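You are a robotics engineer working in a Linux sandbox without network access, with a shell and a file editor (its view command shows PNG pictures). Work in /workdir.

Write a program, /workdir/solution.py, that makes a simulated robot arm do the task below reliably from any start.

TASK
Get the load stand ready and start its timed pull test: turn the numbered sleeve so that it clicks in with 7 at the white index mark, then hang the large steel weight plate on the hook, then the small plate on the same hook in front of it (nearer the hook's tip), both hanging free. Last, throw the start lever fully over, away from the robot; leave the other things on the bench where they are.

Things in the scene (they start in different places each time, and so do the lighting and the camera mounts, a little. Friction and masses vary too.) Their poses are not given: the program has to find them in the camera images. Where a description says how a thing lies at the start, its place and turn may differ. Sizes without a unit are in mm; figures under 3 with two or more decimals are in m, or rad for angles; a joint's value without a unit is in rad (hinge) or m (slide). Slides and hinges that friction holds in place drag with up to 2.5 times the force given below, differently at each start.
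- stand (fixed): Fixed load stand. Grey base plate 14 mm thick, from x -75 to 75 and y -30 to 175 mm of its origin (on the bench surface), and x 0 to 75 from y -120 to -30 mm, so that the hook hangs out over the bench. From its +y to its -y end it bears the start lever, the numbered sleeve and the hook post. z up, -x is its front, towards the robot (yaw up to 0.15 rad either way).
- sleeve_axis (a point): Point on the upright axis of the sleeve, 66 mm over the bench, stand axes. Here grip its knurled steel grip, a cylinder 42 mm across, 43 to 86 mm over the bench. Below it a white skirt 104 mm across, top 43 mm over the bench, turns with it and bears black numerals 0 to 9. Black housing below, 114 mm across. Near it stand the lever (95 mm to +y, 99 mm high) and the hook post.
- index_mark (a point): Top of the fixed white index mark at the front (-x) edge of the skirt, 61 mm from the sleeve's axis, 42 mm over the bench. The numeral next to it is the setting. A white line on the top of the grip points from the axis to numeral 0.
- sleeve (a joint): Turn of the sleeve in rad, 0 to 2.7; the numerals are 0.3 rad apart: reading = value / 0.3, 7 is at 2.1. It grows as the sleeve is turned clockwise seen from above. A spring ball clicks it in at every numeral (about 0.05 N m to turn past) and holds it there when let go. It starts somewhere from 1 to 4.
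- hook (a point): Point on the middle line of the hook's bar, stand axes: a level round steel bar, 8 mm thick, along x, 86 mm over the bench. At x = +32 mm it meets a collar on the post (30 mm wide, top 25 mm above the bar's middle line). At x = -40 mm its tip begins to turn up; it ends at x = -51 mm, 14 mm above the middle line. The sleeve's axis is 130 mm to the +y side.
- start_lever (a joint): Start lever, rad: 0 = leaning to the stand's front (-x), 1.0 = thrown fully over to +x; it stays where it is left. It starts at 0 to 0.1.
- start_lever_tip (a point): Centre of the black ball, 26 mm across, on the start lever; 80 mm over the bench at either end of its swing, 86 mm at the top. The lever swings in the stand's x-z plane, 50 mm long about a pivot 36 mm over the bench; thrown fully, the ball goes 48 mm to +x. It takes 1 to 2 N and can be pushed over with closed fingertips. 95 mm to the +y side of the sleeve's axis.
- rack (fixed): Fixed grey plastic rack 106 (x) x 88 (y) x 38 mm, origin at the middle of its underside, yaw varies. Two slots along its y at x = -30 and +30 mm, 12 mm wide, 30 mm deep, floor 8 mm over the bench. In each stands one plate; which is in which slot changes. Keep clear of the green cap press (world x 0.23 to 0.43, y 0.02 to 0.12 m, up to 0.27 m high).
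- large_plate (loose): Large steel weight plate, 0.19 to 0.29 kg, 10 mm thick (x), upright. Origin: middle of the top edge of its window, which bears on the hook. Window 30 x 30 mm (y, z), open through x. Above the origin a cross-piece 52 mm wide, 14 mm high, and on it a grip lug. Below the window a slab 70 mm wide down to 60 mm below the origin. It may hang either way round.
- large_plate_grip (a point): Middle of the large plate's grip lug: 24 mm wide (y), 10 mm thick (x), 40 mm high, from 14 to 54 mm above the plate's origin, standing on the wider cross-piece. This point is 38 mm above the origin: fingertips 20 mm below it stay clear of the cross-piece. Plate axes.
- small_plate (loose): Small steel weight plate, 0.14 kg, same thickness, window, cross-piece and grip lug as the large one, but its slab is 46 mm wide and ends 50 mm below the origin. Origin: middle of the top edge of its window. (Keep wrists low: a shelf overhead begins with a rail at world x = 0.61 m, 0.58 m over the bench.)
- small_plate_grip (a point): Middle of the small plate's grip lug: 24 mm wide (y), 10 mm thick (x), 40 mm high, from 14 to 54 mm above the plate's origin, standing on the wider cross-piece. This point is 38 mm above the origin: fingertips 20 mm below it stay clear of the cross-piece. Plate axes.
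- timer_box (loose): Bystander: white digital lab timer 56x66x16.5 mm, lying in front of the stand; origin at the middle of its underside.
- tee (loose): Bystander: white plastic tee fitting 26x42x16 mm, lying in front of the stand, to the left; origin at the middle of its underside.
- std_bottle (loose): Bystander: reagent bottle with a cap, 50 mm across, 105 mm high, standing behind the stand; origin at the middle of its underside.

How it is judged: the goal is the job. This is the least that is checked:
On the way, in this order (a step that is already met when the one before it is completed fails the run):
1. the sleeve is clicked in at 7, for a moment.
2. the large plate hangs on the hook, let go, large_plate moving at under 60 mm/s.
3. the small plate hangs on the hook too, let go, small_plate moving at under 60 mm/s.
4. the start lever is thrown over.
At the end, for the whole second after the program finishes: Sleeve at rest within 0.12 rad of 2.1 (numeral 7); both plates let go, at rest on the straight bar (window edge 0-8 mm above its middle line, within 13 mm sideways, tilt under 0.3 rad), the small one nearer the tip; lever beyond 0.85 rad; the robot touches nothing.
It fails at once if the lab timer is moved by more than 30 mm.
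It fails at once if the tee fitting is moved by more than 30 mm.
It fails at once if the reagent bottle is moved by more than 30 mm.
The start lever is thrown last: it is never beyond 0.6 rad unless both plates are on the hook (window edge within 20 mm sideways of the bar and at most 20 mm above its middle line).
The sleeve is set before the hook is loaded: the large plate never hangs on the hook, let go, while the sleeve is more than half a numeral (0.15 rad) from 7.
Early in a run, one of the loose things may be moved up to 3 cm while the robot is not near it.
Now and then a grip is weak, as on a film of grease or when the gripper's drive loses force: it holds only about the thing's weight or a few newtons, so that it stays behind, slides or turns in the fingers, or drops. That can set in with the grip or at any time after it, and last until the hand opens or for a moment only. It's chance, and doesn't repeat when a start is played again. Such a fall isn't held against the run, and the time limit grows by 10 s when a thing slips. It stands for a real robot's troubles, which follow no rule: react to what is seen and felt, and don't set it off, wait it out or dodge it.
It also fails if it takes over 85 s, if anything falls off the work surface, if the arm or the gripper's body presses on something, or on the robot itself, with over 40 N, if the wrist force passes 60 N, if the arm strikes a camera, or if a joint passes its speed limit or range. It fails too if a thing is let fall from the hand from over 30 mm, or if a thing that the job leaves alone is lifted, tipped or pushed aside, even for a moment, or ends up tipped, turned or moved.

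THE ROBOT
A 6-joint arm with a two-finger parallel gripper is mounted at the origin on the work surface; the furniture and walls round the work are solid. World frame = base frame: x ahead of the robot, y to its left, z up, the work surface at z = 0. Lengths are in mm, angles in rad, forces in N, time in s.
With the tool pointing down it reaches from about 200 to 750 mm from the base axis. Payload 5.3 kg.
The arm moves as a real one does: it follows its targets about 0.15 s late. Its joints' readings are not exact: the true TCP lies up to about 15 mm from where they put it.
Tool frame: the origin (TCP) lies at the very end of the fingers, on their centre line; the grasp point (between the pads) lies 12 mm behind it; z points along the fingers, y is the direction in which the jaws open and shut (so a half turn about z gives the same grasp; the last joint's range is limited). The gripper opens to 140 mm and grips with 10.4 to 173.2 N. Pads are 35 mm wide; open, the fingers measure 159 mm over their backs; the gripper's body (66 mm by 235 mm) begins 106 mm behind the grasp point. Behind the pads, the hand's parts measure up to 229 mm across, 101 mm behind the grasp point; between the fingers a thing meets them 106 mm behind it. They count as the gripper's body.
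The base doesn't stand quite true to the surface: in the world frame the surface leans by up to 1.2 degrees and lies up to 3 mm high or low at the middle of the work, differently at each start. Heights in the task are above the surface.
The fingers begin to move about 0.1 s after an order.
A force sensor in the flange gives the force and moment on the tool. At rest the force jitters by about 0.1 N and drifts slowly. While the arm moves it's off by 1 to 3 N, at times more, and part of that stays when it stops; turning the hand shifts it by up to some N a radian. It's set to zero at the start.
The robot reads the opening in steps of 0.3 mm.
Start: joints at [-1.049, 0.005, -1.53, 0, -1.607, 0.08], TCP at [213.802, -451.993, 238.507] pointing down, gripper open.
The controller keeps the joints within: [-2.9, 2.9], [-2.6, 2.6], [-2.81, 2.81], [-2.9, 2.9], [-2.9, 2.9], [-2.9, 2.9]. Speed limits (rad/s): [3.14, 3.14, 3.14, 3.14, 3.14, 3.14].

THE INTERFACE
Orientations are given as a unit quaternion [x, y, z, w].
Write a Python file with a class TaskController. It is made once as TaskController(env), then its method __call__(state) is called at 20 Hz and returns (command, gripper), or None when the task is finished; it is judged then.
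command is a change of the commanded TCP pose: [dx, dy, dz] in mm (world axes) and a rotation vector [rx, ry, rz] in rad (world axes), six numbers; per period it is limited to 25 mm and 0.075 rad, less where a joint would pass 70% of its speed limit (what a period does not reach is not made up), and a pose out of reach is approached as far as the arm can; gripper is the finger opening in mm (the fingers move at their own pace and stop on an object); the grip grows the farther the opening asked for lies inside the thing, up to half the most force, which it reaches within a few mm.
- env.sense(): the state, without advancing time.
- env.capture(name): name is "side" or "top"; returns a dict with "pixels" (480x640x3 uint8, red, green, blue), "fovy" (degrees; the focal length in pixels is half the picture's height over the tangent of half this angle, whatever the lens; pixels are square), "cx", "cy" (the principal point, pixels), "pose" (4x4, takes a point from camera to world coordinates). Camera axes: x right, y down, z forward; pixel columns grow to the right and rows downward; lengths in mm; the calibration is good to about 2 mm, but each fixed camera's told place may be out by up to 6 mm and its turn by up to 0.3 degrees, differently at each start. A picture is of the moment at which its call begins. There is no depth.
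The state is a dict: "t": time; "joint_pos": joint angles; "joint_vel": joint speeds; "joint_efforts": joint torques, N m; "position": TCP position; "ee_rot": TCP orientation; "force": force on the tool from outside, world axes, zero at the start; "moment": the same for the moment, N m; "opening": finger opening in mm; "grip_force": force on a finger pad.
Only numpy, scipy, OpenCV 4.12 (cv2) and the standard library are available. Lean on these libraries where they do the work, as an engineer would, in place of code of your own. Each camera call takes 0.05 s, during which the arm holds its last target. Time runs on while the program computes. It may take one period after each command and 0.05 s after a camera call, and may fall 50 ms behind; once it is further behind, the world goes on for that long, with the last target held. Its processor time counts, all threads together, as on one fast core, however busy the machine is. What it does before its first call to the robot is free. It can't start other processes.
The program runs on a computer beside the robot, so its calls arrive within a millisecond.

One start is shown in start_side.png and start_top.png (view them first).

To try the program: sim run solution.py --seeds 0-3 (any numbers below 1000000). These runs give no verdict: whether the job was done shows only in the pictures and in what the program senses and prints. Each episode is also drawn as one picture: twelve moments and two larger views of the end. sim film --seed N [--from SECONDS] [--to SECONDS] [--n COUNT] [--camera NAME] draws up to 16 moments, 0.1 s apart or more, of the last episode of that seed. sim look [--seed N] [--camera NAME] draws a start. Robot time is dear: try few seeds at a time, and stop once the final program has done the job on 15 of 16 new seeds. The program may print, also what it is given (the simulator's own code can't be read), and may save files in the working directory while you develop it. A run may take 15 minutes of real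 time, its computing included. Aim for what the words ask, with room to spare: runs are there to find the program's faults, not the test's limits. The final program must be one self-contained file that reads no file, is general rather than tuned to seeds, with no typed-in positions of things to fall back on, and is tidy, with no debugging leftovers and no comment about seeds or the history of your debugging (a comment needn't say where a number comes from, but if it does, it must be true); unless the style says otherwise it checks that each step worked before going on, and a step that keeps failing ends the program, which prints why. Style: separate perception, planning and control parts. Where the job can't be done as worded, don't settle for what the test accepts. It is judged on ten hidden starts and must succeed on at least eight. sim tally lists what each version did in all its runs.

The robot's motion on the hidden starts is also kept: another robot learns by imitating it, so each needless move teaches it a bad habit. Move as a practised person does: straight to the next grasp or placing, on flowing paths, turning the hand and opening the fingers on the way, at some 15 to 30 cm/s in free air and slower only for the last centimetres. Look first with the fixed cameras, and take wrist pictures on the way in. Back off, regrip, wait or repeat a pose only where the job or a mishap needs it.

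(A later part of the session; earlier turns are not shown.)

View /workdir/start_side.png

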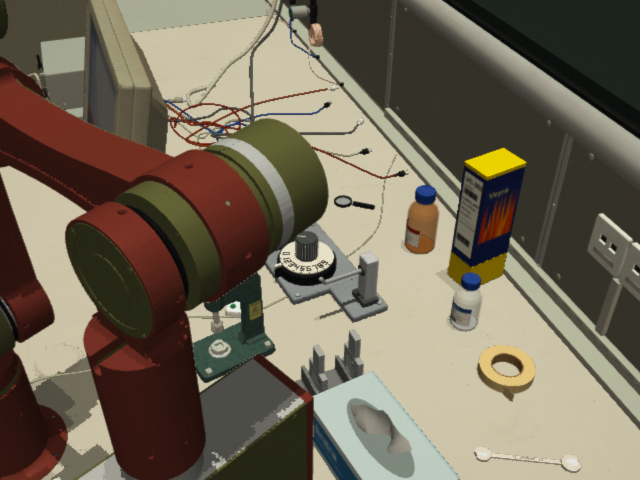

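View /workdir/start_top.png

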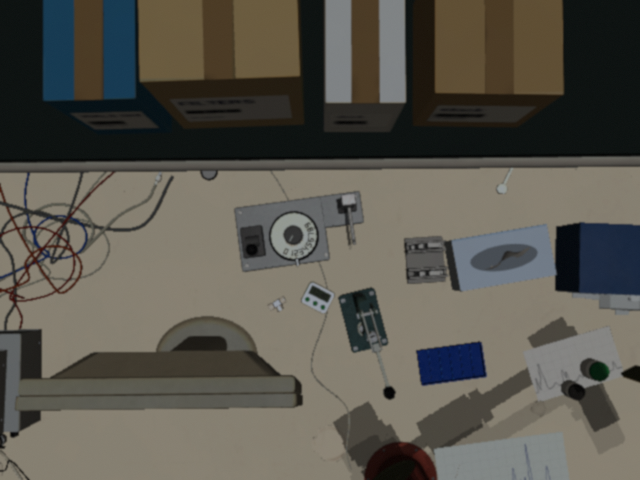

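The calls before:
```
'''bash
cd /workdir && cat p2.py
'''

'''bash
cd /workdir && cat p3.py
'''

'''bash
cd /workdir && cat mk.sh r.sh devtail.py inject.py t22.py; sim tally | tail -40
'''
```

```text


# ----------------------------------------------------------------------------------------------
# Planning.  A stance of the hand is (x, y, z, yaw, lean) in bench axes: the fingers point down,
# turned by yaw about the vertical, their tips leading by lean about the jaws' axis.
# ----------------------------------------------------------------------------------------------

STAND_BOUNDS = [box((-75, 75), (-30, 175), (0, 43)), box((-31, 11), (24, 66), (0, 86)),
                box((-55, 35), (-89, -81), (0, 104)), box((29, 75), (-120, -30), (0, 24)),
                box((35, 59), (-100, -70), (0, 111)), box((-47, 27), (115, 165), (0, 99))]
RACK_AREA = box((-200, 120), (-450, -85), (0, 122))     # stand axes: kept clear until the rack is known
CLEARANCE, CLOSE_CLEARANCE = 20.0, 13.0     # on the way somewhere, and at work
WRIST_RADIUS = 45.0
LEANS = np.arange(-0.2, 0.41, 0.02)
FREE_SPEED, ACCELERATION = 250.0, 700.0             # mm/s, mm/s^2
STANCE_SCALE = np.array([1, 1, 1, 170.0, 380.0])    # mm of path that a change of each number counts as


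def hand_poses(stances):
    stances = np.asarray(stances, float)
    c, s, cl, sl = (f(stances[..., i]) for i in (3, 4) for f in (np.cos, np.sin))
    T = np.zeros(stances.shape[:-1] + (4, 4))
    T[..., :3, 0] = np.stack([c * cl, s * cl, sl], -1)
    T[..., :3, 1] = np.stack([s, -c, 0 * c], -1)
    T[..., :3, 2] = np.stack([c * sl, s * sl, -cl], -1)
    T[..., :3, 3], T[..., 3, 3] = stances[..., :3], 1
    return T


def yaw_of(T):
    return np.arctan2(T[1, 0], T[0, 0])


def stance_of(T):
    return np.r_[T[:3, 3], yaw_of(T), np.arcsin(T[2, 0])]


class Room:
    """The obstacles (boxes, bench axes), and how far the arm with what it holds stays from them."""

    def __init__(self, obstacles, opening, load=()):
        self.into = np.array([solid.into for solid in obstacles])
        self.halves = np.array([solid.half for solid in obstacles])
        span = opening / 2 + 10
        self.probes = np.vstack([lattice((-18, 0, 18), np.linspace(-span, span, 5), [0]),
                                 lattice((-18, 18), (-span, span), (-40, -80)),
                                 lattice((-33, 33), np.linspace(-117, 117, 9), [-118]),
                                 lattice((-33, 33), (-117, 0, 117), (-160, -248)), *load])

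    def gaps(self, stances):
        """Clearance from each obstacle, for each stance."""
        T = hand_poses(stances)
        tcp, fingers = T[:, None, :3, 3], T[:, None, :3, 2]
        wrist = tcp - WRIST_TO_TCP * fingers
        left = unit(np.cross(wrist * [1, 1, 0], fingers))
        balls = np.concatenate([wrist + np.array([[-5], [60], [135]]) * left, tcp - 330 * fingers], 1)
        points = np.concatenate([self.probes @ T[:, :3, :3].transpose(0, 2, 1) + tcp, balls], 1)
        local = points.reshape(-1, 3) @ self.into[:, :3, :3].transpose(0, 2, 1) + self.into[:, None, :3, 3]
        x, y, z = (np.abs(local) - self.halves[:, None]).transpose(2, 0, 1)
        outside = np.sqrt(np.maximum(x, 0) ** 2 + np.maximum(y, 0) ** 2 + np.maximum(z, 0) ** 2)
        gap = (outside + np.minimum(np.maximum(np.maximum(x, y), z), 0)).reshape(-1, *points.shape[:2])
        gap[:, :, len(self.probes):] -= WRIST_RADIUS
        return gap.min(2).T


def lean_costs(stances, opening):
    """For each of the leans, a cost for leaning and for coming near the furniture in any of the stances."""
    trials = np.repeat(np.array(stances, float)[None], len(LEANS), 0)
    trials[..., 4] = LEANS[:, None]
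    gaps = Room(FURNITURE, opening).gaps(trials.reshape(-1, 5)).reshape(len(LEANS), len(stances), -1).min(1)
    return np.square(np.maximum(CLOSE_CLEARANCE - gaps, 0)).sum(1) + 30 * np.abs(LEANS)


def best_lean(stances, opening):
    return LEANS[lean_costs(stances, opening).argmin()]


def spline_weights(count, per_span):
    """Weights of the control points for evenly spread samples of a quadratic spline."""
    knots = np.r_[0, 0, np.arange(count - 1), count - 2, count - 2]
    return BSpline.design_matrix(np.linspace(0, count - 2, (count - 2) * per_span + 1), knots, 2).toarray()


class Path:
    """A smooth, timed path from rest to rest along control points (stance and speed limit)."""

    def __init__(self, controls):
        controls = np.array(controls, float)
        if len(controls) == 2:
            controls = np.array([controls[0], controls.mean(0), controls[1]])
        samples = spline_weights(len(controls), 30) @ controls
        self.stances, speed = samples[:, :5], samples[:, 5]
        steps = np.diff(self.stances * STANCE_SCALE, axis=0)
        lengths = np.maximum(np.linalg.norm(steps, axis=1), 1e-6)
        bend = np.linalg.norm(np.diff(unit(steps), axis=0), axis=1) / lengths[1:]
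        speed = np.r_[0, np.minimum(speed[1:-1], np.sqrt(ACCELERATION / np.maximum(bend, 1e-6))), 0]
        for i in range(1, len(speed)):
            speed[i] = min(speed[i], np.sqrt(speed[i - 1] ** 2 + 2 * ACCELERATION * lengths[i - 1]))
        for i in range(len(speed) - 2, -1, -1):
            speed[i] = min(speed[i], np.sqrt(speed[i + 1] ** 2 + 2 * ACCELERATION * lengths[i]))
        self.times = np.r_[0, np.cumsum(2 * lengths / (speed[1:] + speed[:-1]))]
        self.duration, self.end = self.times[-1], self.stances[-1]
        self.lefts = np.r_[np.cumsum(np.linalg.norm(steps[::-1, :3], axis=1))[::-1], 0]

    def at(self, time):
        return np.array([np.interp(time, self.times, column) for column in self.stances.T])

    def left(self, time):
        """Length of the way still to go."""
        return np.interp(time, self.times, self.lefts)


def route(leaving, arriving, room, clearance=CLEARANCE, fixed_lean=False):
    """Join a given way out to a given way in by two free control points, placed for a short,
    smooth path that keeps its distance from the obstacles."""
    a, b = np.array(leaving[-1], float), np.array(arriving[0], float)
    if np.linalg.norm(b[:3] - a[:3]) < 25:
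        return Path([*leaving, *arriving])
    controls = np.array([*leaving, a + (b - a) / 3, b - (b - a) / 3, *arriving], float)
    free = slice(len(leaving), len(leaving) + 2)
    controls[free, 5] = FREE_SPEED
    weights = spline_weights(len(controls), 7)
    sway = weights[:, free].sum(1)
    weights, sway = weights[sway > 0.03], np.minimum(6 * sway[sway > 0.03, None], 1)
    wanted = np.clip(room.gaps(np.array([a[:5], b[:5]])).min(0), 8, clearance)
    axes = [0, 1, 2] if fixed_lean else [0, 1, 2, 4]

    def bent(change):
        out = controls.copy()
        out[free, axes] += change.reshape(2, -1) / STANCE_SCALE[axes]
        return out

    def costs(change):
        stances = bent(change)[:, :5]
        legs = np.diff(stances[free.start - 1:free.stop + 1] * STANCE_SCALE, axis=0)
        crowding = np.maximum(wanted - room.gaps(weights @ stances), 0) * sway
        return np.r_[legs.ravel(), 12 * np.linalg.norm(crowding, axis=1)]

    side = unit(np.cross(b[:3] - a[:3], UP))
    guesses = [np.tile(np.r_[aside * side + rise * UP, lean][:len(axes)], 2)
               for aside in (0, -45, 45, -90, 90) for rise, lean in ((0, 0), (40, 60), (90, 90))]
    guess = min(guesses, key=lambda change: np.square(costs(change)).sum())
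    change = least_squares(lambda d: costs(guess + 20 * d), 0 * guess, ftol=0.01, max_nfev=8).x
    return Path(bent(guess + 20 * change))


def point(stance, speed, rise=0.0, lean=None):
    """A control point at, or straight above, a stance."""
    return np.r_[stance[:2], stance[2] + rise, stance[3], stance[4] if lean is None else lean, speed]


def above(stance, speed, rise, opening):
    """A control point above a stance, leaning as far as the shelf asks."""
    return point(stance, speed, rise, best_lean([point(stance, speed, rise + 10)[:5]], opening))


def way_out(stance, opening):
    """Control points that lift the fingers clear of what they are at."""
    rise = np.clip(175 - stance[2], 0, 60)
    return [point(stance, 150, 0.4 * rise), above(stance, 190, rise, opening)] if rise > 5 else []


def plate_bounds(scene, name):
    T, half = scene.on_bench(name), PLATE_HALF_WIDTH[name]
    return [box((-5, 5), (-half, half), (-PLATE_DEPTH[name], 14)).placed(T), box((-5, 5), (-12, 12), (14, 54)).placed(T)]


def obstacles(scene):
    stand = scene.on_bench("stand")
    solids = FURNITURE + [solid.placed(stand) for solid in STAND_BOUNDS]
    if "rack" not in scene.mounts:
        return solids + [RACK_AREA.placed(stand), PRESS_BOUNDS]
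    solids.append(box((-53, 53), (-44, 44), (0, 38)).placed(scene.on_bench("rack")))
    for name in PLATES:
        if scene.place(name) not in (None, "hand"):
            solids += plate_bounds(scene, name)
    return solids


def load_probes(name, hold):
    """Points (hand axes) along the lower edges of a held plate."""
    across = np.linspace(-1, 1, 9) * PLATE_HALF_WIDTH[name]
    return apply(hold, np.vstack([lattice((-5, 5), across, [-PLATE_DEPTH[name]]), lattice((-5, 5), across[::4], [-5])]))


KNOB_WIDTH, KNOB_OPEN = 42.0, 64.0
LUG_WIDTH, LUG_OPEN = 24.0, 44.0
KNOB_HEIGHT = 57.0                 # of the fingertips on the sleeve's grip
PUSH_HEIGHT = 66.0                 # of the fingertips pushing the lever
LINE_UPS = (-76.0, -70.0, -65.0)   # places before the tip to line a plate up with the bar, the roomiest first
AT_TIP, PAST_BEND = -55.0, -32.0   # short of the first, a plate meets the tip with its face
LARGE_AT, PLATE_SPACING = 13.0, 35.0


def knob_stance(scene, yaw):
    return np.r_[apply(scene.on_bench("stand"), SLEEVE_AT + KNOB_HEIGHT * UP), yaw, 0.0]


def viewing_stance(scene):
    """Above the lever, where the arm hides the rack and the hook from neither camera."""
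    stance = lever_stance(scene, -50, 0.0, 85)
    return np.r_[stance[:4], best_lean([stance], LUG_OPEN)]


def gripped_pose(scene, name):
    """Pose (bench axes) of a plate once the fingers have closed on it: they right one that hangs askew."""
    if scene.place(name) == "stand":
        return scene.on_bench("stand") @ hung_poses(name, scene.mounted(name)[0, 3], 0.0)[0]
    return scene.on_bench(name)


def lug_stance(scene, name, lean=0.0, rise=0.0):
    T = gripped_pose(scene, name)
    height = apply(T, LUG_HOLD)[2] + rise - lug_sag(lug_opening(scene, name) - 28)
    return np.r_[apply(T, LUG_TOP)[:2], height, yaw_of(T), lean]


def lug_opening(scene, name):
    askew = apply(inverse(gripped_pose(scene, name)) @ scene.on_bench(name), LUG_TOP)[1]
    return min(LUG_OPEN + 2 * abs(askew), 140.0)


def lug_sag(opening):
    """How much lower than upright the corner of a lug hanging askew is, when it touches jaws this far open."""
    return max(58 - np.sqrt(max(62 ** 2 - (opening / 2) ** 2, 0)), 0)


def nominal_hold(lean):
    """Pose of a plate in the axes of a hand that has gripped its lug at this lean."""
    return inverse(hand_poses(np.r_[LUG_HOLD, 0, lean]))


def hook_stance(scene, hold, along, height):
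    """The stance that puts a held plate upright on the hook's line."""
    return stance_of(scene.on_bench("stand") @ pose(HOOK_AT + (along, 0, height)) @ inverse(hold))


def place_on_bar(scene, name):
    """Where along the bar a plate is to hang; the pads must pass between the two."""
    if name == "large":
        return LARGE_AT
    behind = scene.mounted("large")[0, 3] if scene.place("large") == "stand" else LARGE_AT
    return np.clip(behind - PLATE_SPACING, -24, -18)


def plan_grasp(scene, name):
    """The hand's lean and height on the lug for taking a plate, and how much more it leans for hanging it.
    The press limits the first, the shelf the last; a low grip and an upright plate are preferred."""
    hold, grasp = nominal_hold(0.0), lug_stance(scene, name)
    at_hook = [hook_stance(scene, hold, x, z) for x, z in ((LINE_UPS[0], 27), (place_on_bar(scene, name), 18))]
    lifted = np.r_[grasp[:2], at_hook[0][2], grasp[3:]]
    taking = [grasp, (grasp + lifted) / 2, *np.linspace(lifted, at_hook[0], 4)[:3]]
    plans = []
    for rise in (0.0, 7.0, 14.0, 21.0):
        take, hang = (lean_costs(np.array(way) + np.r_[rise * UP, 0, 0], LUG_OPEN) for way in (taking, at_hook))
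        for more in (0, 5, 10):
            costs = take[:len(take) - more] + hang[more:] + 2.5 * rise + 5 * more
            plans.append((costs.min(), LEANS[costs.argmin()], rise, LEANS[more] - LEANS[0]))
    return min(plans)[1:]


def threading(scene, hold, start, along):
    """Control points that take a plate from a place on the hook's line over the bend, and slantwise down
    until it must have met the bar.  The slant keeps the joints from reversing, which would jog the plate."""
    steps = np.array([(LINE_UPS[0], 27, 120), (-60, 24, 60), (-46, 21.7, 55),
                      (along - 13, 17, 55), (along - 3, REST_HEIGHT + 3, 24), (along + 3, REST_HEIGHT - 2, 18)])
    first = [np.interp(min(start, along - 6), steps[:, 0], column) for column in steps.T]
    return [point(hook_stance(scene, hold, x, z), speed)
            for x, z, speed in (first, *steps[steps[:, 0] > first[0] + 2])]


def line_up(scene, name):
    """Where to line a plate up so that it passes the other one in the rack, and the room it then has."""
    others = [solid for other in PLATES if other != name and scene.place(other) == "rack"
              for solid in plate_bounds(scene, other)]
    if not others:
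        return LINE_UPS[0], CLOSE_CLEARANCE
    hold = nominal_hold(0.0)
    room = Room(others, LUG_WIDTH, [load_probes(name, hold)])
    paths = [Path(threading(scene, hold, start, place_on_bar(scene, name))) for start in LINE_UPS]
    gaps = [min(room.gaps(path.stances[::4]).min(), CLOSE_CLEARANCE) for path in paths]
    return LINE_UPS[np.argmax(gaps)], max(gaps)


def slide_to_make_way(scene):
    """Where in its slot the small plate must go for the large one to pass, or None if it can stay."""
    if scene.place("small") != "rack" or line_up(scene, "large")[1] >= 8:
        return None

    def room_left(slide):
        trial = scene.copy()
        trial.put("small", "rack", in_slot("small", slot_of(scene.mounted("small")), slide), np.zeros(6))
        return line_up(trial, "large")[1]

    slide = max((-SLOT_PLAY["small"], SLOT_PLAY["small"]), key=room_left)
    return slide if abs(slide - scene.mounted("small")[1, 3]) > 8 else None


def lever_stance(scene, along, lean, rise=0.0):
    T = scene.on_bench("stand")
    return np.r_[apply(T, (*LEVER_PIVOT[:2] + (along, 0), PUSH_HEIGHT + rise)), yaw_of(T), lean]


def lever_reach(angle, lean):
    """Where along the lever's swing the fingertips are when their edge touches its ball."""
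    x, z = 50 * np.sin(angle - 0.5), LEVER_PIVOT[2] + 50 * np.cos(angle - 0.5)
    return x - (BALL_RADIUS + 17.7 - (z - PUSH_HEIGHT) * np.sin(lean)) / np.cos(lean)
```

```text


# ----------------------------------------------------------------------------------------------
# Control
# ----------------------------------------------------------------------------------------------

PERIOD = 0.05


class Failure(Exception):
    """A step can't be done; the program ends."""


class Arm:
    """Turns stances into commands, allowing for the estimated errors of the joints' readings."""

    def __init__(self, env, state):
        self.env, self.state, self.scene = env, state, Scene()
        self.sent = self.told_pose()
        self.aim, self.fix = stance_of(self.sent), np.zeros(6)
        self.give = np.zeros(3)
        self.opening = state["opening"]
        self.free_air = []
        self.bias = np.zeros(6)
        self.zero = np.zeros(3)

    @property
    def joints(self):
        return self.state["joint_pos"]

    def told_pose(self):
        return pose(self.state["position"], Rotation.from_quat(self.state["ee_rot"]).as_rotvec())

    def true_pose(self):
        return self.scene.on_bench("hand", self.joints)

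    def look(self, camera):
        state = self.env.sense()
        return Picture(camera, self.env.capture(camera), state)

    def see(self, camera, *names):
        """Take a picture, and learn from where these things show in it."""
        picture = self.look(camera)
        for name in names:
            self.scene.observe(name, picture)
        return picture

    def holding(self):
        return self.state["opening"] > LUG_WIDTH - 3

    def report(self, news):
        print(f"{self.state['t']:.1f} s: {news}")

    def halt(self):
        """Give up the rest of the commanded way: stay where the arm now is."""
        self.aim, self.give = stance_of(self.true_pose()), np.zeros(3)
        self.fix = difference(self.told_pose(), hand_poses(self.aim))

    def comply(self, left):
        """Give way to forces from outside."""
        force = self.force()
        self.give += np.clip(0.015 * unit(force) * max(np.linalg.norm(force) - 6.0, 0), -0.5, 0.5)

    def note_force(self, left):
        self.free_air.append((self.told_pose()[:3, :3], self.state["force"]))

    def learn_force_bias(self):
        """Fit the sensor's offset, which turns with the hand, to readings taken in free air."""
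        rows = np.vstack([np.c_[turn, np.eye(3)] for turn, _ in self.free_air])
        forces = np.concatenate([force for _, force in self.free_air])
        self.bias = np.linalg.solve(rows.T @ rows + 0.02 * np.eye(6), rows.T @ forces)

    def force(self):
        return self.state["force"] - self.told_pose()[:3, :3] @ self.bias[:3] - self.bias[3:] - self.zero

    def tare(self, share):
        self.zero = self.zero + share * self.force()

    def tick(self, adapt=True):
        """One period with the present aim."""
        if adapt:
            self.fix += 0.25 * (difference(self.told_pose(), self.true_pose()) - self.fix)
        target = hand_poses(self.aim)
        target = corrected(target, self.fix + np.r_[self.give, 0, 0, 0])
        step = difference(target, self.sent)
        step /= max(1.0, np.linalg.norm(step[:3]) / 24, np.linalg.norm(step[3:]) / 0.074)
        self.sent = corrected(self.sent, step)
        yield step, self.opening

    def wait(self, seconds, watch=None):
        for _ in range(round(seconds / PERIOD)):
            reason = watch(0.0) if watch else None
            if reason:
                return reason
            yield from self.tick(adapt=False)

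    def move(self, stance, speed, watch=None, adapt=True):
        return self.follow(Path([point(self.aim, speed), point(stance, speed)]), watch=watch, adapt=adapt)

    def follow(self, path, goal=None, looks=(), watch=None, adapt=True):
        """Run along a path.  goal() gives its end as now estimated, and the path is shifted to suit;
        looks are (way left, action) pairs; watch(way left) may stop the move by returning a reason."""
        looks, time, shift = list(looks), 0.0, np.zeros(5)
        planned = goal() if goal else None
        while True:
            left = path.left(time)
            reason = watch(left) if watch else None
            if reason:
                return reason
            wanted = goal() - planned if goal else shift
            shift = shift + 0.3 * (wanted - shift)
            behind = np.linalg.norm((wanted - shift)[:3])
            if time >= path.duration and behind < 0.3 and not looks:
                return None
            looking = bool(looks) and left <= looks[0][0]
            time += PERIOD * (1.5 if looking else 1.0) * (1.0 if behind < 1 + 0.05 * left else 0.3)
            self.aim = path.at(time) + shift
            yield from self.tick(adapt)
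            if looking:
                looks.pop(0)[1]()
                time += PERIOD * 0.5


def difference(A, B):
    """Shift and turn (world axes) that take pose B to pose A."""
    return np.r_[A[:3, 3] - B[:3, 3], Rotation.from_matrix(A[:3, :3] @ B[:3, :3].T).as_rotvec()]


def corrected(T, change):
    out = pose(turn=change[3:]) @ T
    out[:3, 3] = T[:3, 3] + change[:3]
    return out


SETTING = 7 * NUMERAL_STEP
MOST_ROLL = 0.23        # of a plate that hangs well
BUMP = 20.0             # N: more than a free move shows
FIRM_GRIP = 60.0        # N
TRIES = 4


def tries(why):
    """Count the attempts at a step, and give up after the last."""
    yield from range(TRIES)
    raise Failure(why)


class Carry:
    """Takes the plate in the hand to the hook and lowers it onto the bar, by sight and by feel."""

    def __init__(self, arm, name, aside, pitch):
        self.arm, self.scene, self.name, self.aside = arm, arm.scene, name, aside
        self.gripped = self.scene.mounted(name)
        self.offset = pose((0, -aside, 0), (0, pitch, 0))
        self.along = place_on_bar(self.scene, name)
        self.axes = self.scene.on_bench("stand")[:3, :3]
        self.slack = False      # whether the grip was weak a period ago
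        self.pressing = 0.0     # force that is left of the last contact

    def run(self):
        """Returns whether the plate was felt to settle on the bar as planned."""
        arm = self.arm
        for _ in tries(f"the {self.name} plate does not go onto the hook"):
            if self.lined_up():
                yield from arm.wait(0.15)
                self.pressing = np.linalg.norm(arm.force())
            path, looks = self.plan()
            reason = yield from arm.follow(path, lambda: hook_stance(self.scene, self.hold(), self.along, 0), looks, self.watch)
            reason = reason or (yield from arm.wait(0.3, self.watch))
            arm.halt()
            if reason == "seated":
                yield from self.centre()
                return not self.slack and self.place()[2] < REST_HEIGHT + 3
            arm.report(f"the {self.name} plate {reason or 'was not felt to meet the bar'}")
            if reason != "was stopped":
                return False
            self.feel_hold()
            yield from arm.wait(0.1)
            self.pressing = np.linalg.norm(arm.force())
            self.check_hold(swings=np.arange(-0.24, 0.25, 0.06))

    def hold(self):
        return self.scene.mounted(self.name) @ self.offset

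    def place(self):
        """Where the plate's origin is: along, beside and over the bar."""
        return self.scene.relative(self.name, "stand", self.arm.joints)[:3, 3] - HOOK_AT

    def lined_up(self):
        x, y, z = self.place()
        return x > AT_TIP - 11 and abs(y) < 15 and -5 < z < 45

    def plan(self):
        """The way onto the bar from where the plate now is, and the looks to take on it."""
        arm, scene = self.arm, self.scene
        if self.lined_up():
            x = self.place()[0]
            return Path([point(arm.aim, 50), *threading(scene, self.hold(), x - 7 if x < AT_TIP else x, self.along)]), []
        start = line_up(scene, self.name)[0]
        lift = [point(arm.aim, 90), point(arm.aim, 130, 26), point(arm.aim, 170, 52)]
        room = Room(obstacles(scene), LUG_WIDTH, [load_probes(self.name, scene.mounted(self.name))])
        path = route(lift, threading(scene, self.hold(), start, self.along), room, CLOSE_CLEARANCE, fixed_lean=True)
        near = self.along - start + 14
        return path, [(max(path.left(0) - 100, near + 60), self.check_hold),
                      (near + 35, partial(arm.see, "top", "hand")), (near, self.check_hold)]

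    def watch(self, left):
        arm = self.arm
        if not arm.holding():
            return "slipped out of the fingers"
        (x, y, _), lined_up, force = self.place(), self.lined_up(), arm.force() @ self.axes
        was_slack, self.slack = self.slack, arm.state["grip_force"] < FIRM_GRIP
        self.pressing = min(self.pressing, np.linalg.norm(force))
        arrived = x > self.along - 6
        if lined_up and x > PAST_BEND and force[2] > self.pressing + (3.5 if arrived else 6):
            return "seated" if arrived else "met the bar early"
        if np.linalg.norm(force) > self.pressing + (9 if lined_up else BUMP):
            return "was stopped"
        if not lined_up:
            arm.tare(0.25)
        elif x > AT_TIP:
            arm.give += 0.3 * (np.clip(self.aside - y, -2, 2) * self.axes[:, 1] - arm.give)
        if self.slack and not was_slack:
            arm.report(f"the grip on the {self.name} plate went weak")
        if was_slack and not self.slack:
            self.check_hold()
        return None

    def check_hold(self, swings=(0,)):
        """See whether the plate has moved in the fingers."""
        hold = find_held(self.scene, self.name, self.arm.see("side", "hand"), self.gripped, swings)
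        if hold is not None:
            self.arm.report(f"the {self.name} plate has slid {-(inverse(self.gripped) @ hold)[2, 3]:.0f} mm in the fingers")
            self.scene.put(self.name, "hand", hold, np.zeros(6))

    def feel_hold(self):
        """The hook has stopped the plate: that tells how high it really sits in the fingers."""
        x, _, z = self.place()
        if not self.lined_up():
            return
        if (self.arm.force() @ self.axes)[2] < -4:
            height = highest_on_hook(x)
        else:
            height = lowest_on_hook(x) - (3 if x < AT_TIP else 0)
        self.scene.put(self.name, "hand", self.scene.mounted(self.name) @ pose((height - z) * UP), np.zeros(6))

    def centre(self):
        """Bring the plate to the middle of the bar if a sticking joint has kept it off: it would hang askew."""
        off = self.aside - self.place()[1]
        if abs(off) * ROLL_PER_MM[self.name] > 0.12:
            self.arm.give = (off + 1.2 * np.sign(off)) * self.axes[:, 1]
            yield from self.arm.wait(2.0, lambda _: (self.aside - self.place()[1]) * np.sign(off) < 0.6)
            self.arm.halt()


class Job:
    """The steps of the task, each with its check.  They are generators that yield a command per period."""

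    def __init__(self, arm):
        self.arm, self.scene = arm, arm.scene
        self.first_top = self.first_rack = None
        self.turn = self.lever = None
        self.astride = None         # what the open fingers are either side of, if anything
        self.pitch = 0.0            # at which the plate last reached for is to be threaded
        self.set_down_at = {}       # how far beside the bar's middle each plate was let go
        self.seen_hanging = set()

    def run(self):
        self.survey()
        for _ in tries("the sleeve does not stay at 7"):
            yield from self.turn_sleeve()
            if self.sleeve_is_set():
                yield from self.make_way()
                yield from self.reach_plate("large")     # the looks on the way read the sleeve again
            if self.sleeve_is_set():
                break
            self.arm.report(f"the sleeve is at {self.turn / NUMERAL_STEP:.1f}")
        for _ in tries("the plates do not hang well"):
            yield from self.hang("large")
            if self.scene.place("small") != "stand":
                yield from self.reach_plate("small")     # the looks on the way show the large plate
            if self.hangs_well("large"):
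                yield from self.hang("small")
                if (yield from self.throw_lever()):
                    break
        hangs = ["{} plate {:.0f} mm along the bar, askew by {:.2f} rad".format(name, *self.hang_of(name)) for name in PLATES]
        self.arm.report(f"done: sleeve at {self.turn / NUMERAL_STEP:.1f}; {'; '.join(hangs)}; lever at {self.lever:.2f} rad")

    def go(self, arriving, opening, goal=None, looks=(), watch=None):
        """Move the empty hand from where it is, by a way in, setting the fingers once they are clear.
        Returns why it stopped short, if it did."""
        arm = self.arm
        leaving = [point(arm.aim, 120), *(way_out(arm.aim, arm.opening) if self.astride else [])]
        self.astride = None
        path = route(leaving, arriving, Room(obstacles(self.scene), max(opening, min(arm.opening, KNOB_OPEN))))
        clear = path.left(0) - (leaving[-1][2] - leaving[0][2])

        def watch_all(left):
            if left <= clear:
                arm.opening = opening
            reason = watch(left) if watch else None
            return reason or ("bumped" if np.linalg.norm(arm.force()) > BUMP else None)

        reason = yield from arm.follow(path, goal, looks, watch_all)
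        if reason:
            arm.halt()
        if reason == "bumped":
            arm.report("the hand ran into something")
            yield from arm.move(arm.aim + np.r_[35 * unit(arm.force()), 0, 0], 100)
        return reason

    # The sleeve

    def survey(self):
        arm, scene = self.arm, self.scene
        top = arm.look("top")
        if not find_stand(scene, top):
            raise Failure("the stand was not found")
        self.first_top, self.first_rack = top, find_rack(scene, top)
        self.check_sleeve(arm.see("side", "stand"))
        self.check_sleeve(top)
        if self.turn is None:
            raise Failure("the sleeve's numerals can't be read")
        arm.halt()

    def check_sleeve(self, picture):
        turn = read_sleeve(self.scene, picture)
        if turn is not None:
            self.turn = turn

    def sleeve_is_set(self):
        return abs(self.turn - SETTING) < 0.085

    def turn_sleeve(self):
        arm, scene = self.arm, self.scene
        clicked = round(self.turn / NUMERAL_STEP) * NUMERAL_STEP
        todo = SETTING - (clicked if abs(clicked - self.turn) < 0.05 else self.turn)
        goal = partial(knob_stance, scene, todo / 2)
        if self.astride == "knob":
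            yield from arm.move(goal(), 170)
        else:
            plan = ((450, "side", "hand"), (300, "top", "hand"), (210, "side", "hand", "stand"),
                    (140, "top", "hand"), (80, "side", "hand", "stand"), (30, "side", "hand"))
            looks = [(left, partial(arm.see, *what)) for left, *what in plan]
            way_in = [above(goal(), 160, 55, KNOB_OPEN), point(goal(), 100, 20), point(goal(), 60)]
            if (yield from self.go(way_in, KNOB_OPEN, goal, looks, arm.note_force)):
                return
            arm.learn_force_bias()
        clicks = yield from self.twist_knob(todo + 0.01 * np.sign(todo))
        self.turn, self.astride = clicked + np.sign(todo) * clicks * NUMERAL_STEP, "knob"
        side = arm.look("side")
        self.check_sleeve(side)
        if not scene.place("rack"):
            self.find_plates(side)

    def twist_knob(self, angle):
        """Grip the knob, turn it clockwise while giving way sideways, and let go.  Returns the clicks felt."""
        arm = self.arm
        arm.opening = KNOB_WIDTH + 3
        yield from arm.wait(0.2, lambda _: arm.tare(0.5))
        for squeeze in (-1, 0.5, 2, 2, 2, 2):
            arm.opening = KNOB_WIDTH - squeeze
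            yield from arm.wait(PERIOD, arm.comply)
        gripped, torques = arm.state, []

        def feel(left):
            arm.comply(left)
            torques.append(arm.state["moment"][2] - gripped["moment"][2])

        yield from arm.move(arm.aim - [0, 0, 0, angle, 0], 170, feel, adapt=False)
        yield from arm.wait(0.15, feel)
        arm.opening = KNOB_OPEN
        yield from arm.wait(0.1, feel)
        for state in (gripped, arm.state):
            if abs(state["opening"] - KNOB_WIDTH) < 1.5:
                self.scene.feel_knob(state["joint_pos"])
        arm.halt()
        yield from arm.wait(PERIOD)
        return np.count_nonzero(np.diff((np.abs(torques) > 0.35).astype(int)) > 0)

    # The plates

    def find_plates(self, side):
        """Survey the rack, in the first picture from above or in a new one, whichever shows it better."""
        scene, top = self.scene, self.arm.look("top")
        score, T = self.first_rack
        if score < 0.62:
            score, T = max(self.first_rack, find_rack(scene, top), key=lambda find: find[0])
        if score < 0.45:
            raise Failure("the rack was not found")
        scene.put("rack", "bench", T, [5, 5, 0, 0, 0, 0.05])
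        if len(scene.in_view("rack", top)[1]) < 0.8 * len(scene.in_view("rack", self.first_top)[1]):
            top = self.first_top
        survey_rack(scene, [top, side])
        for picture in (top, side):
            for name in ("rack", *PLATES):
                scene.observe(name, picture)

    def make_way(self):
        """If the small plate stands where the large one must pass, slide it along its slot."""
        arm, scene = self.arm, self.scene
        for _ in range(2):
            slide = slide_to_make_way(scene)
            if slide is None:
                return
            arm.report("the small plate stands in the large one's way")
            yield from self.reach_plate("small")
            shift = np.r_[scene.on_bench("rack")[:3, 1] * (slide - scene.mounted("small")[1, 3]), 0, 0]
            if (yield from self.grip("small")):
                yield from arm.follow(Path([point(arm.aim, 50), point(arm.aim + shift / 2, 50, 7), point(arm.aim + shift, 30)]))
                yield from arm.wait(0.2)
            yield from self.let_go_and_find("small")

    def reach_plate(self, name):
        """Bring the open fingers to either side of a plate's lug."""
        arm, scene = self.arm, self.scene

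        def look(camera):
            picture = arm.see(camera, "hand", name)
            if scene.place("large") == "rack":
                self.check_sleeve(picture)
            elif name == "small":
                self.inspect("large", picture)

        if self.astride == name:
            return
        for _ in tries(f"the {name} plate can't be reached"):
            lean, rise, self.pitch = plan_grasp(scene, name)
            goal, opening = partial(lug_stance, scene, name, lean, rise), lug_opening(scene, name)
            gap, parent = arm.aim - goal(), scene.place(name)
            scene.put(name, parent, scene.mounted(name), np.add(SPREAD_AT[parent], [0, 3, 0, 0, 0, 0]))
            if np.linalg.norm(gap[:2]) < 20 and abs(gap[3]) < 0.3:
                arm.opening, self.astride = opening, None
                yield from arm.wait(1.0, lambda _: arm.state["opening"] > opening - 3)
                way_in, looks = [point(goal(), 80, 0.7 * gap[2]), point(goal(), 60)], []
            else:
                way_in = [point(goal(), 160, 60), point(goal(), 100, 25), point(goal(), 60)]
                looks = [(left, partial(look, camera)) for left, camera in ((130, "side"), (85, "top"), (45, "side"))]
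            if not (yield from self.go(way_in, opening, goal, looks)):
                self.astride = name
                return
            yield from self.find_plate(name, stand_back=True)

    def hang(self, name):
        """Take a plate and hang it, going after it if it gets away.  If it is felt to settle on the bar,
        the look that confirms this is left for the way to the next step."""
        if self.scene.place(name) == "stand" and name not in self.seen_hanging:
            yield from self.find_plate(name)
        attempts = tries(f"the {name} plate does not stay on the hook")
        while not self.hangs_well(name):
            next(attempts)
            if name in self.seen_hanging:
                self.arm.report("the {} plate hangs {:.0f} mm along the bar, askew by {:.2f} rad".format(name, *self.hang_of(name)))
            yield from self.reach_plate(name)
            aside = self.correction(name)
            if not (yield from self.grip(name)):
                yield from self.let_go_and_find(name, stand_back=True)
                continue
            carry = Carry(self.arm, name, aside, self.pitch)
            if (yield from carry.run()):
                yield from self.let_go_on_bar(name, carry.place())
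                return
            yield from self.let_go_and_find(name)

    def inspect(self, name, picture):
        """Check how a plate hangs.  The coarser view from above counts only until the plate has been seen."""
        if self.scene.place(name) == "stand" and (picture.name == "side" or name not in self.seen_hanging):
            if confirm_hung(self.scene, name, picture):
                self.seen_hanging.add(name)

    def hang_of(self, name):
        """A hanging plate's place along the bar, and its roll."""
        return offset_of(self.scene.mounted(name))[[0, 3]]

    def hangs_well(self, name):
        if name not in self.seen_hanging:
            return False
        along, roll = self.hang_of(name)
        return abs(along - place_on_bar(self.scene, name)) < 9 and abs(roll) < MOST_ROLL

    def correction(self, name):
        """How far to one side to set a plate down, going by how it came to hang the last time."""
        if name not in self.set_down_at:
            return 0.0
        return np.clip(self.set_down_at.pop(name) + self.hang_of(name)[1] / ROLL_PER_MM[name], -3, 3)

    def grip(self, name):
        """Close on a plate's lug, anew if the grip feels weak.  Returns whether the lug is in the fingers."""
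        arm, scene = self.arm, self.scene
        if arm.opening > LUG_OPEN + 10:
            yield from self.right_plate(name)
        for _ in range(2):
            arm.opening = LUG_WIDTH + 3
            yield from arm.wait(0.15, lambda _: arm.tare(0.5))
            arm.opening = LUG_WIDTH - 6
            yield from arm.wait(0.2)
            if (yield from arm.wait(0.2, lambda _: arm.state["grip_force"] > FIRM_GRIP)) or not arm.holding():
                break
            arm.report(f"the grip on the {name} plate is weak")
            arm.opening = LUG_WIDTH + 10
            yield from arm.wait(0.2)
        else:
            return False
        self.seen_hanging.discard(name)
        hold = nominal_hold(stance_of(arm.true_pose())[4])
        hold[[0, 2], 3] = (inverse(arm.true_pose()) @ gripped_pose(scene, name))[[0, 2], 3]
        scene.put(name, "hand", hold, np.zeros(6))
        return arm.holding()

    def right_plate(self, name):
        """Close slowly on a plate that hangs askew, rising ahead of its lug so that it swings upright."""
        arm = self.arm
        sag = lug_sag(arm.opening - 28)
        top = arm.aim[2] + sag
        for ahead in np.arange(arm.opening - 14, 0, -2.5):
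            arm.aim[2] = top - min(lug_sag(ahead), sag)
            if np.linalg.norm(arm.force()) < 12:
                arm.opening = max(arm.opening - 2.5, LUG_WIDTH + 3)
            yield from arm.tick()
        if arm.opening > LUG_OPEN + 10:
            raise Failure(f"the {name} plate is jammed askew on the hook")

    def let_go_on_bar(self, name, place):
        """Let go of a seated plate, looking meanwhile at the one still in the rack."""
        arm, scene = self.arm, self.scene
        arm.opening, self.astride = LUG_OPEN, "hook"
        self.set_down_at[name] = place[1]
        scene.put(name, "stand", hung_poses(name, place[0], 0.0)[0], SPREAD_AT["stand"])
        yield from arm.wait(PERIOD)
        if scene.place("small") == "rack":
            side = arm.look("side")
            self.inspect(name, side)
            track_in_slot(scene, "small", side)
        else:
            yield from arm.wait(2 * PERIOD)

    def let_go_and_find(self, name, stand_back=False):
        self.arm.opening, self.astride = LUG_OPEN, "anything"
        self.scene.forget(name)
        yield from self.arm.wait(0.5)
        yield from self.find_plate(name, stand_back)

    def find_plate(self, name, stand_back=False):
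        """Look for a plate from where the arm is, or failing that with the arm out of the cameras' way."""
        arm, scene = self.arm, self.scene
        self.seen_hanging.discard(name)
        self.set_down_at.pop(name, None)
        if stand_back or not locate_plate(scene, name, arm.look("side")):
            arm.report(f"looking for the {name} plate")
            yield from self.go([point(viewing_stance(scene), 200)], LUG_OPEN)
            yield from arm.wait(0.2)
            if not any(locate_plate(scene, name, arm.see(camera, "hand")) for camera in ("side", "top")):
                raise Failure(f"the {name} plate is neither on the hook nor in the rack")
        if scene.place(name) == "stand":
            self.seen_hanging.add(name)

    # The lever

    def throw_lever(self):
        """Push the lever over, if looks on the way show both plates hanging well.  Returns whether it did."""
        arm, scene = self.arm, self.scene
        lean = best_lean([lever_stance(scene, -70, 0, 55), lever_stance(scene, -70, 0), lever_stance(scene, -5, 0)], 0)
        at = partial(lever_stance, scene, lean=lean)
        first, last = lever_reach(0.0, lean), lever_reach(1.0, lean)

        def look(camera):
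            picture = arm.see(camera, "hand")
            for name in PLATES:
                self.inspect(name, picture)

        def watch(left):
            if left > last - first + 15:
                arm.tare(0.3)
            if left < last - first + 45 and not all(map(self.hangs_well, PLATES)):
                return "not ready"
            return "at its stop" if np.linalg.norm(arm.force()) > 18 else None

        for attempt in tries("the lever does not stay over"):
            push = [point(at(first - 14, rise=40), 170), point(at(first - 14), 110), point(at(first), 80),
                    point(at(last - 8), 70), point(at(last + 1.5 + 2 * attempt), 30)]
            if attempt == 0:
                looks = [(left, partial(look, camera)) for left, camera in ((190, "side"), (125, "top"))]
                if (yield from self.go(push, 0.0, partial(at, 0), looks, watch)) in ("not ready", "bumped"):
                    return False
            else:
                yield from arm.follow(Path([point(arm.aim, 80), *push[-2:]]), watch=watch)
            yield from arm.wait(0.15)
            arm.halt()
            yield from arm.move(at(last - 30), 120)
            yield from arm.wait(0.1)
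            side = arm.look("side")
            self.check_sleeve(side)
            self.lever = read_lever(scene, side)
            if self.lever > 0.89:
                return True
            arm.report(f"the lever is at {self.lever:.2f} rad")


class TaskController:
    def __init__(self, env):
        self.env, self.arm, self.steps = env, None, None

    def __call__(self, state):
        if self.arm is None:
            self.arm = Arm(self.env, state)
            self.steps = Job(self.arm).run()
        self.arm.state = state
        try:
            return next(self.steps, None)
        except Failure as why:
            self.arm.report(f"stopped: {why}")
            return None
```

```text
cat p1.py p2.py p3.py > solution.py; cat solution.py devtail.py > dev.py
cat dev.py inject.py > inj.py
sim run $1 --seeds $2 | grep -v drawn | sed 's/np.float32//g;s/array//g;s/  */ /g'


import pickle, time as _time, os as _os
np.set_printoptions(precision=2,suppress=True,linewidth=170)
LOG=dict(ticks=[],pics=[],obs=[],notes=[],paths=[])
_look=Arm.look
def look(self,camera):
    p=_look(self,camera);p.idx=len(LOG['pics'])
    LOG['pics'].append((camera,dict(pixels=p.pixels.astype(np.uint8),pose=p.told_pose,cx=p.centre[0],cy=p.centre[1],fovy=np.degrees(2*np.arctan(240/p.focal))),p.state,snap(self.scene)));return p
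Arm.look=look
def snap(s): return (s.x.copy(),s.cov.copy(),dict(s.mounts))
_obs=Scene.observe
def obs(self,name,picture,*a,**k):
    b=snap(self);q=_obs(self,name,picture,*a,**k);LOG['obs'].append((name,picture.idx,q,b,snap(self)));return q
Scene.observe=obs
_call=TaskController.__call__
def call(self,state):
    t0=_time.process_time()
    try: c=_call(self,state)
    except Exception:
        import traceback;print(traceback.format_exc());c=None
    a=self.arm
    LOG['ticks'].append(dict(state,cpu=_time.process_time()-t0,aim=a.aim.copy(),sent=a.sent.copy(),F=a.force(),cmd=a.opening,true=a.true_pose(),give=a.give.copy()))
    if c is None or np.linalg.norm(a.force())>42 and not LOG.get('final'):
        LOG['final']=snap(a.scene)
        st=offset_of(a.scene.on_bench('stand'))[[0,1,5]] if 'stand' in a.scene.mounts else np.zeros(3)
        n='r%d_%d'%(_time.time()%100000,_os.getpid()%1000);print('LOG',n,'stand',st,'rack',offset_of(a.scene.on_bench('rack'))[[0,1,5]] if 'rack' in a.scene.mounts else 0,'t=%.1f'%state['t'])
        pickle.dump(LOG,open('/workdir/data/%s.pkl'%n,'wb'))
    return c
TaskController.__call__=call

# fault injection
def at_time(t): return lambda job,name,dt: dt>t
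def at_x(x): return lambda job,name,dt: job.on_hook_line(name)[1] and job.on_hook_line(name)[0][0]>x
EVENTS=dict(large=[(at_time(0),16,23.97,0),(at_x(-58),200,23.97,0)],small=[(at_x(-66),2,24.2,2.2)])
_carry=Job.carry
def carry(self,name,aside):
    ev=EVENTS[name].pop(0) if EVENTS[name] else None
    g=_carry(self,name,aside+(ev[3] if ev else 0));t0=self.arm.state['t'];n=0
    try:
        while True:
            step,o=next(g)
            if ev and n<ev[1] and (n or ev[0](self,name,self.arm.state['t']-t0)):
                n+=1;o=ev[2]
                if n==1: print('>> injected at',self.on_hook_line(name)[0])
            yield step,o
    except StopIteration as e:
        return e.value
Job.carry=carry
_turn=Job.turn_sleeve
def turn(self,first=[1]):
    g=_turn(self);n=0;slip=first and first.pop()
    for step,o in g:
        n+= o<41
        yield step,(43.5 if slip and n>16 and o<41 else o)

import glob
from util import *
from solution import *
np.set_printoptions(precision=2,suppress=True,linewidth=220)
for f in sorted(glob.glob('data/r29[23][0-9]*.pkl'))+sorted(glob.glob('data/r282*.pkl')):
    L=pickle.load(open(f,'rb'));ts=[t for n,t in L['notes'] if n=='seat']
    if len(ts)!=2: continue
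    P=[p for p in L['pics'] if p[2]['t']>ts[0]][0];p=Picture(*P[:3]);sc=Scene();sc.x,sc.cov,sc.mounts=P[3];sc.mounts=dict(sc.mounts)
    sl=slot_of(sc.mounted('small'));a,T=find_in_slot(sc,'small',p,sl);y=T[1,3]-sc.mounted('small')[1,3]
    sc2=sc.copy();sc2.forget('large');b,_=find_in_slot(sc2,'large',p,-sl)
    P=L['pics'][-1];p=Picture(*P[:3]);sc=Scene();sc.x,sc.cov,sc.mounts=L['final']
    e=[find_in_slot(sc,n,p,s)[0] for n in PLATES for s in SLOTS]
    h=[find_hung(sc,n,p,sc.mounted(n)[0,3]-4,sc.mounted(n)[0,3]+4) for n in PLATES]
    print(f[5:-4],'true %.2f dy %.1f'%(a,y),'empty',np.array([b,*e]),'hung',np.array([(s,offset_of(T)[3]) for s,T in h]).ravel())
versions 1-3: 13 runs
version 4, dev.py: 1 runs, on seeds 1; peak wrist force 21 N, highest fall 0 mm, largest shift of a thing to be left alone 0 mm
version 5, dev.py: 4 runs, on seeds 2,5,7,10; peak wrist force 27 N, highest fall 0 mm, largest shift of a thing to be left alone 0 mm
version 6, dev.py: 4 runs, on seeds 0,4,9-10; peak wrist force 21 N, highest fall 1 mm, largest shift of a thing to be left alone 0 mm
version 7, dev.py: 8 runs, on seeds 12-19; peak wrist force 60 N, highest fall 0 mm, largest shift of a thing to be left alone 0 mm
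version 8, dev.py: 4 runs, on seeds 13,18,117,143; peak wrist force 32 N, highest fall 0 mm, largest shift of a thing to be left alone 0 mm
version 9, inj.py: 2 runs, on seeds 104,107; peak wrist force 12 N, highest fall 39 mm, largest shift of a thing to be left alone 0 mm
version 10, inj.py: 3 runs, on seeds 119,125,131; peak wrist force 47 N, highest fall 4 mm, largest shift of a thing to be left alone 0 mm
version 11, inj.py: 3 runs, on seeds 109,120,133; peak wrist force 44 N, highest fall 4 mm, largest shift of a thing to be left alone 0 mm
version 12, inj.py: 3 runs, on seeds 109,120,133; peak wrist force 34 N, highest fall 0 mm, largest shift of a thing to be left alone 0 mm
version 13, inj.py: 1 runs, on seeds 120; peak wrist force 61 N, highest fall 0 mm, largest shift of a thing to be left alone 0 mm
version 14, inj.py: 2 runs, on seeds 120,136; peak wrist force 29 N, highest fall 0 mm, largest shift of a thing to be left alone 0 mm
version 15, dev.py: 8 runs, on seeds 20-27; peak wrist force 33 N, highest fall 0 mm, largest shift of a thing to be left alone 0 mm
The program as it stands hasn't run.
```

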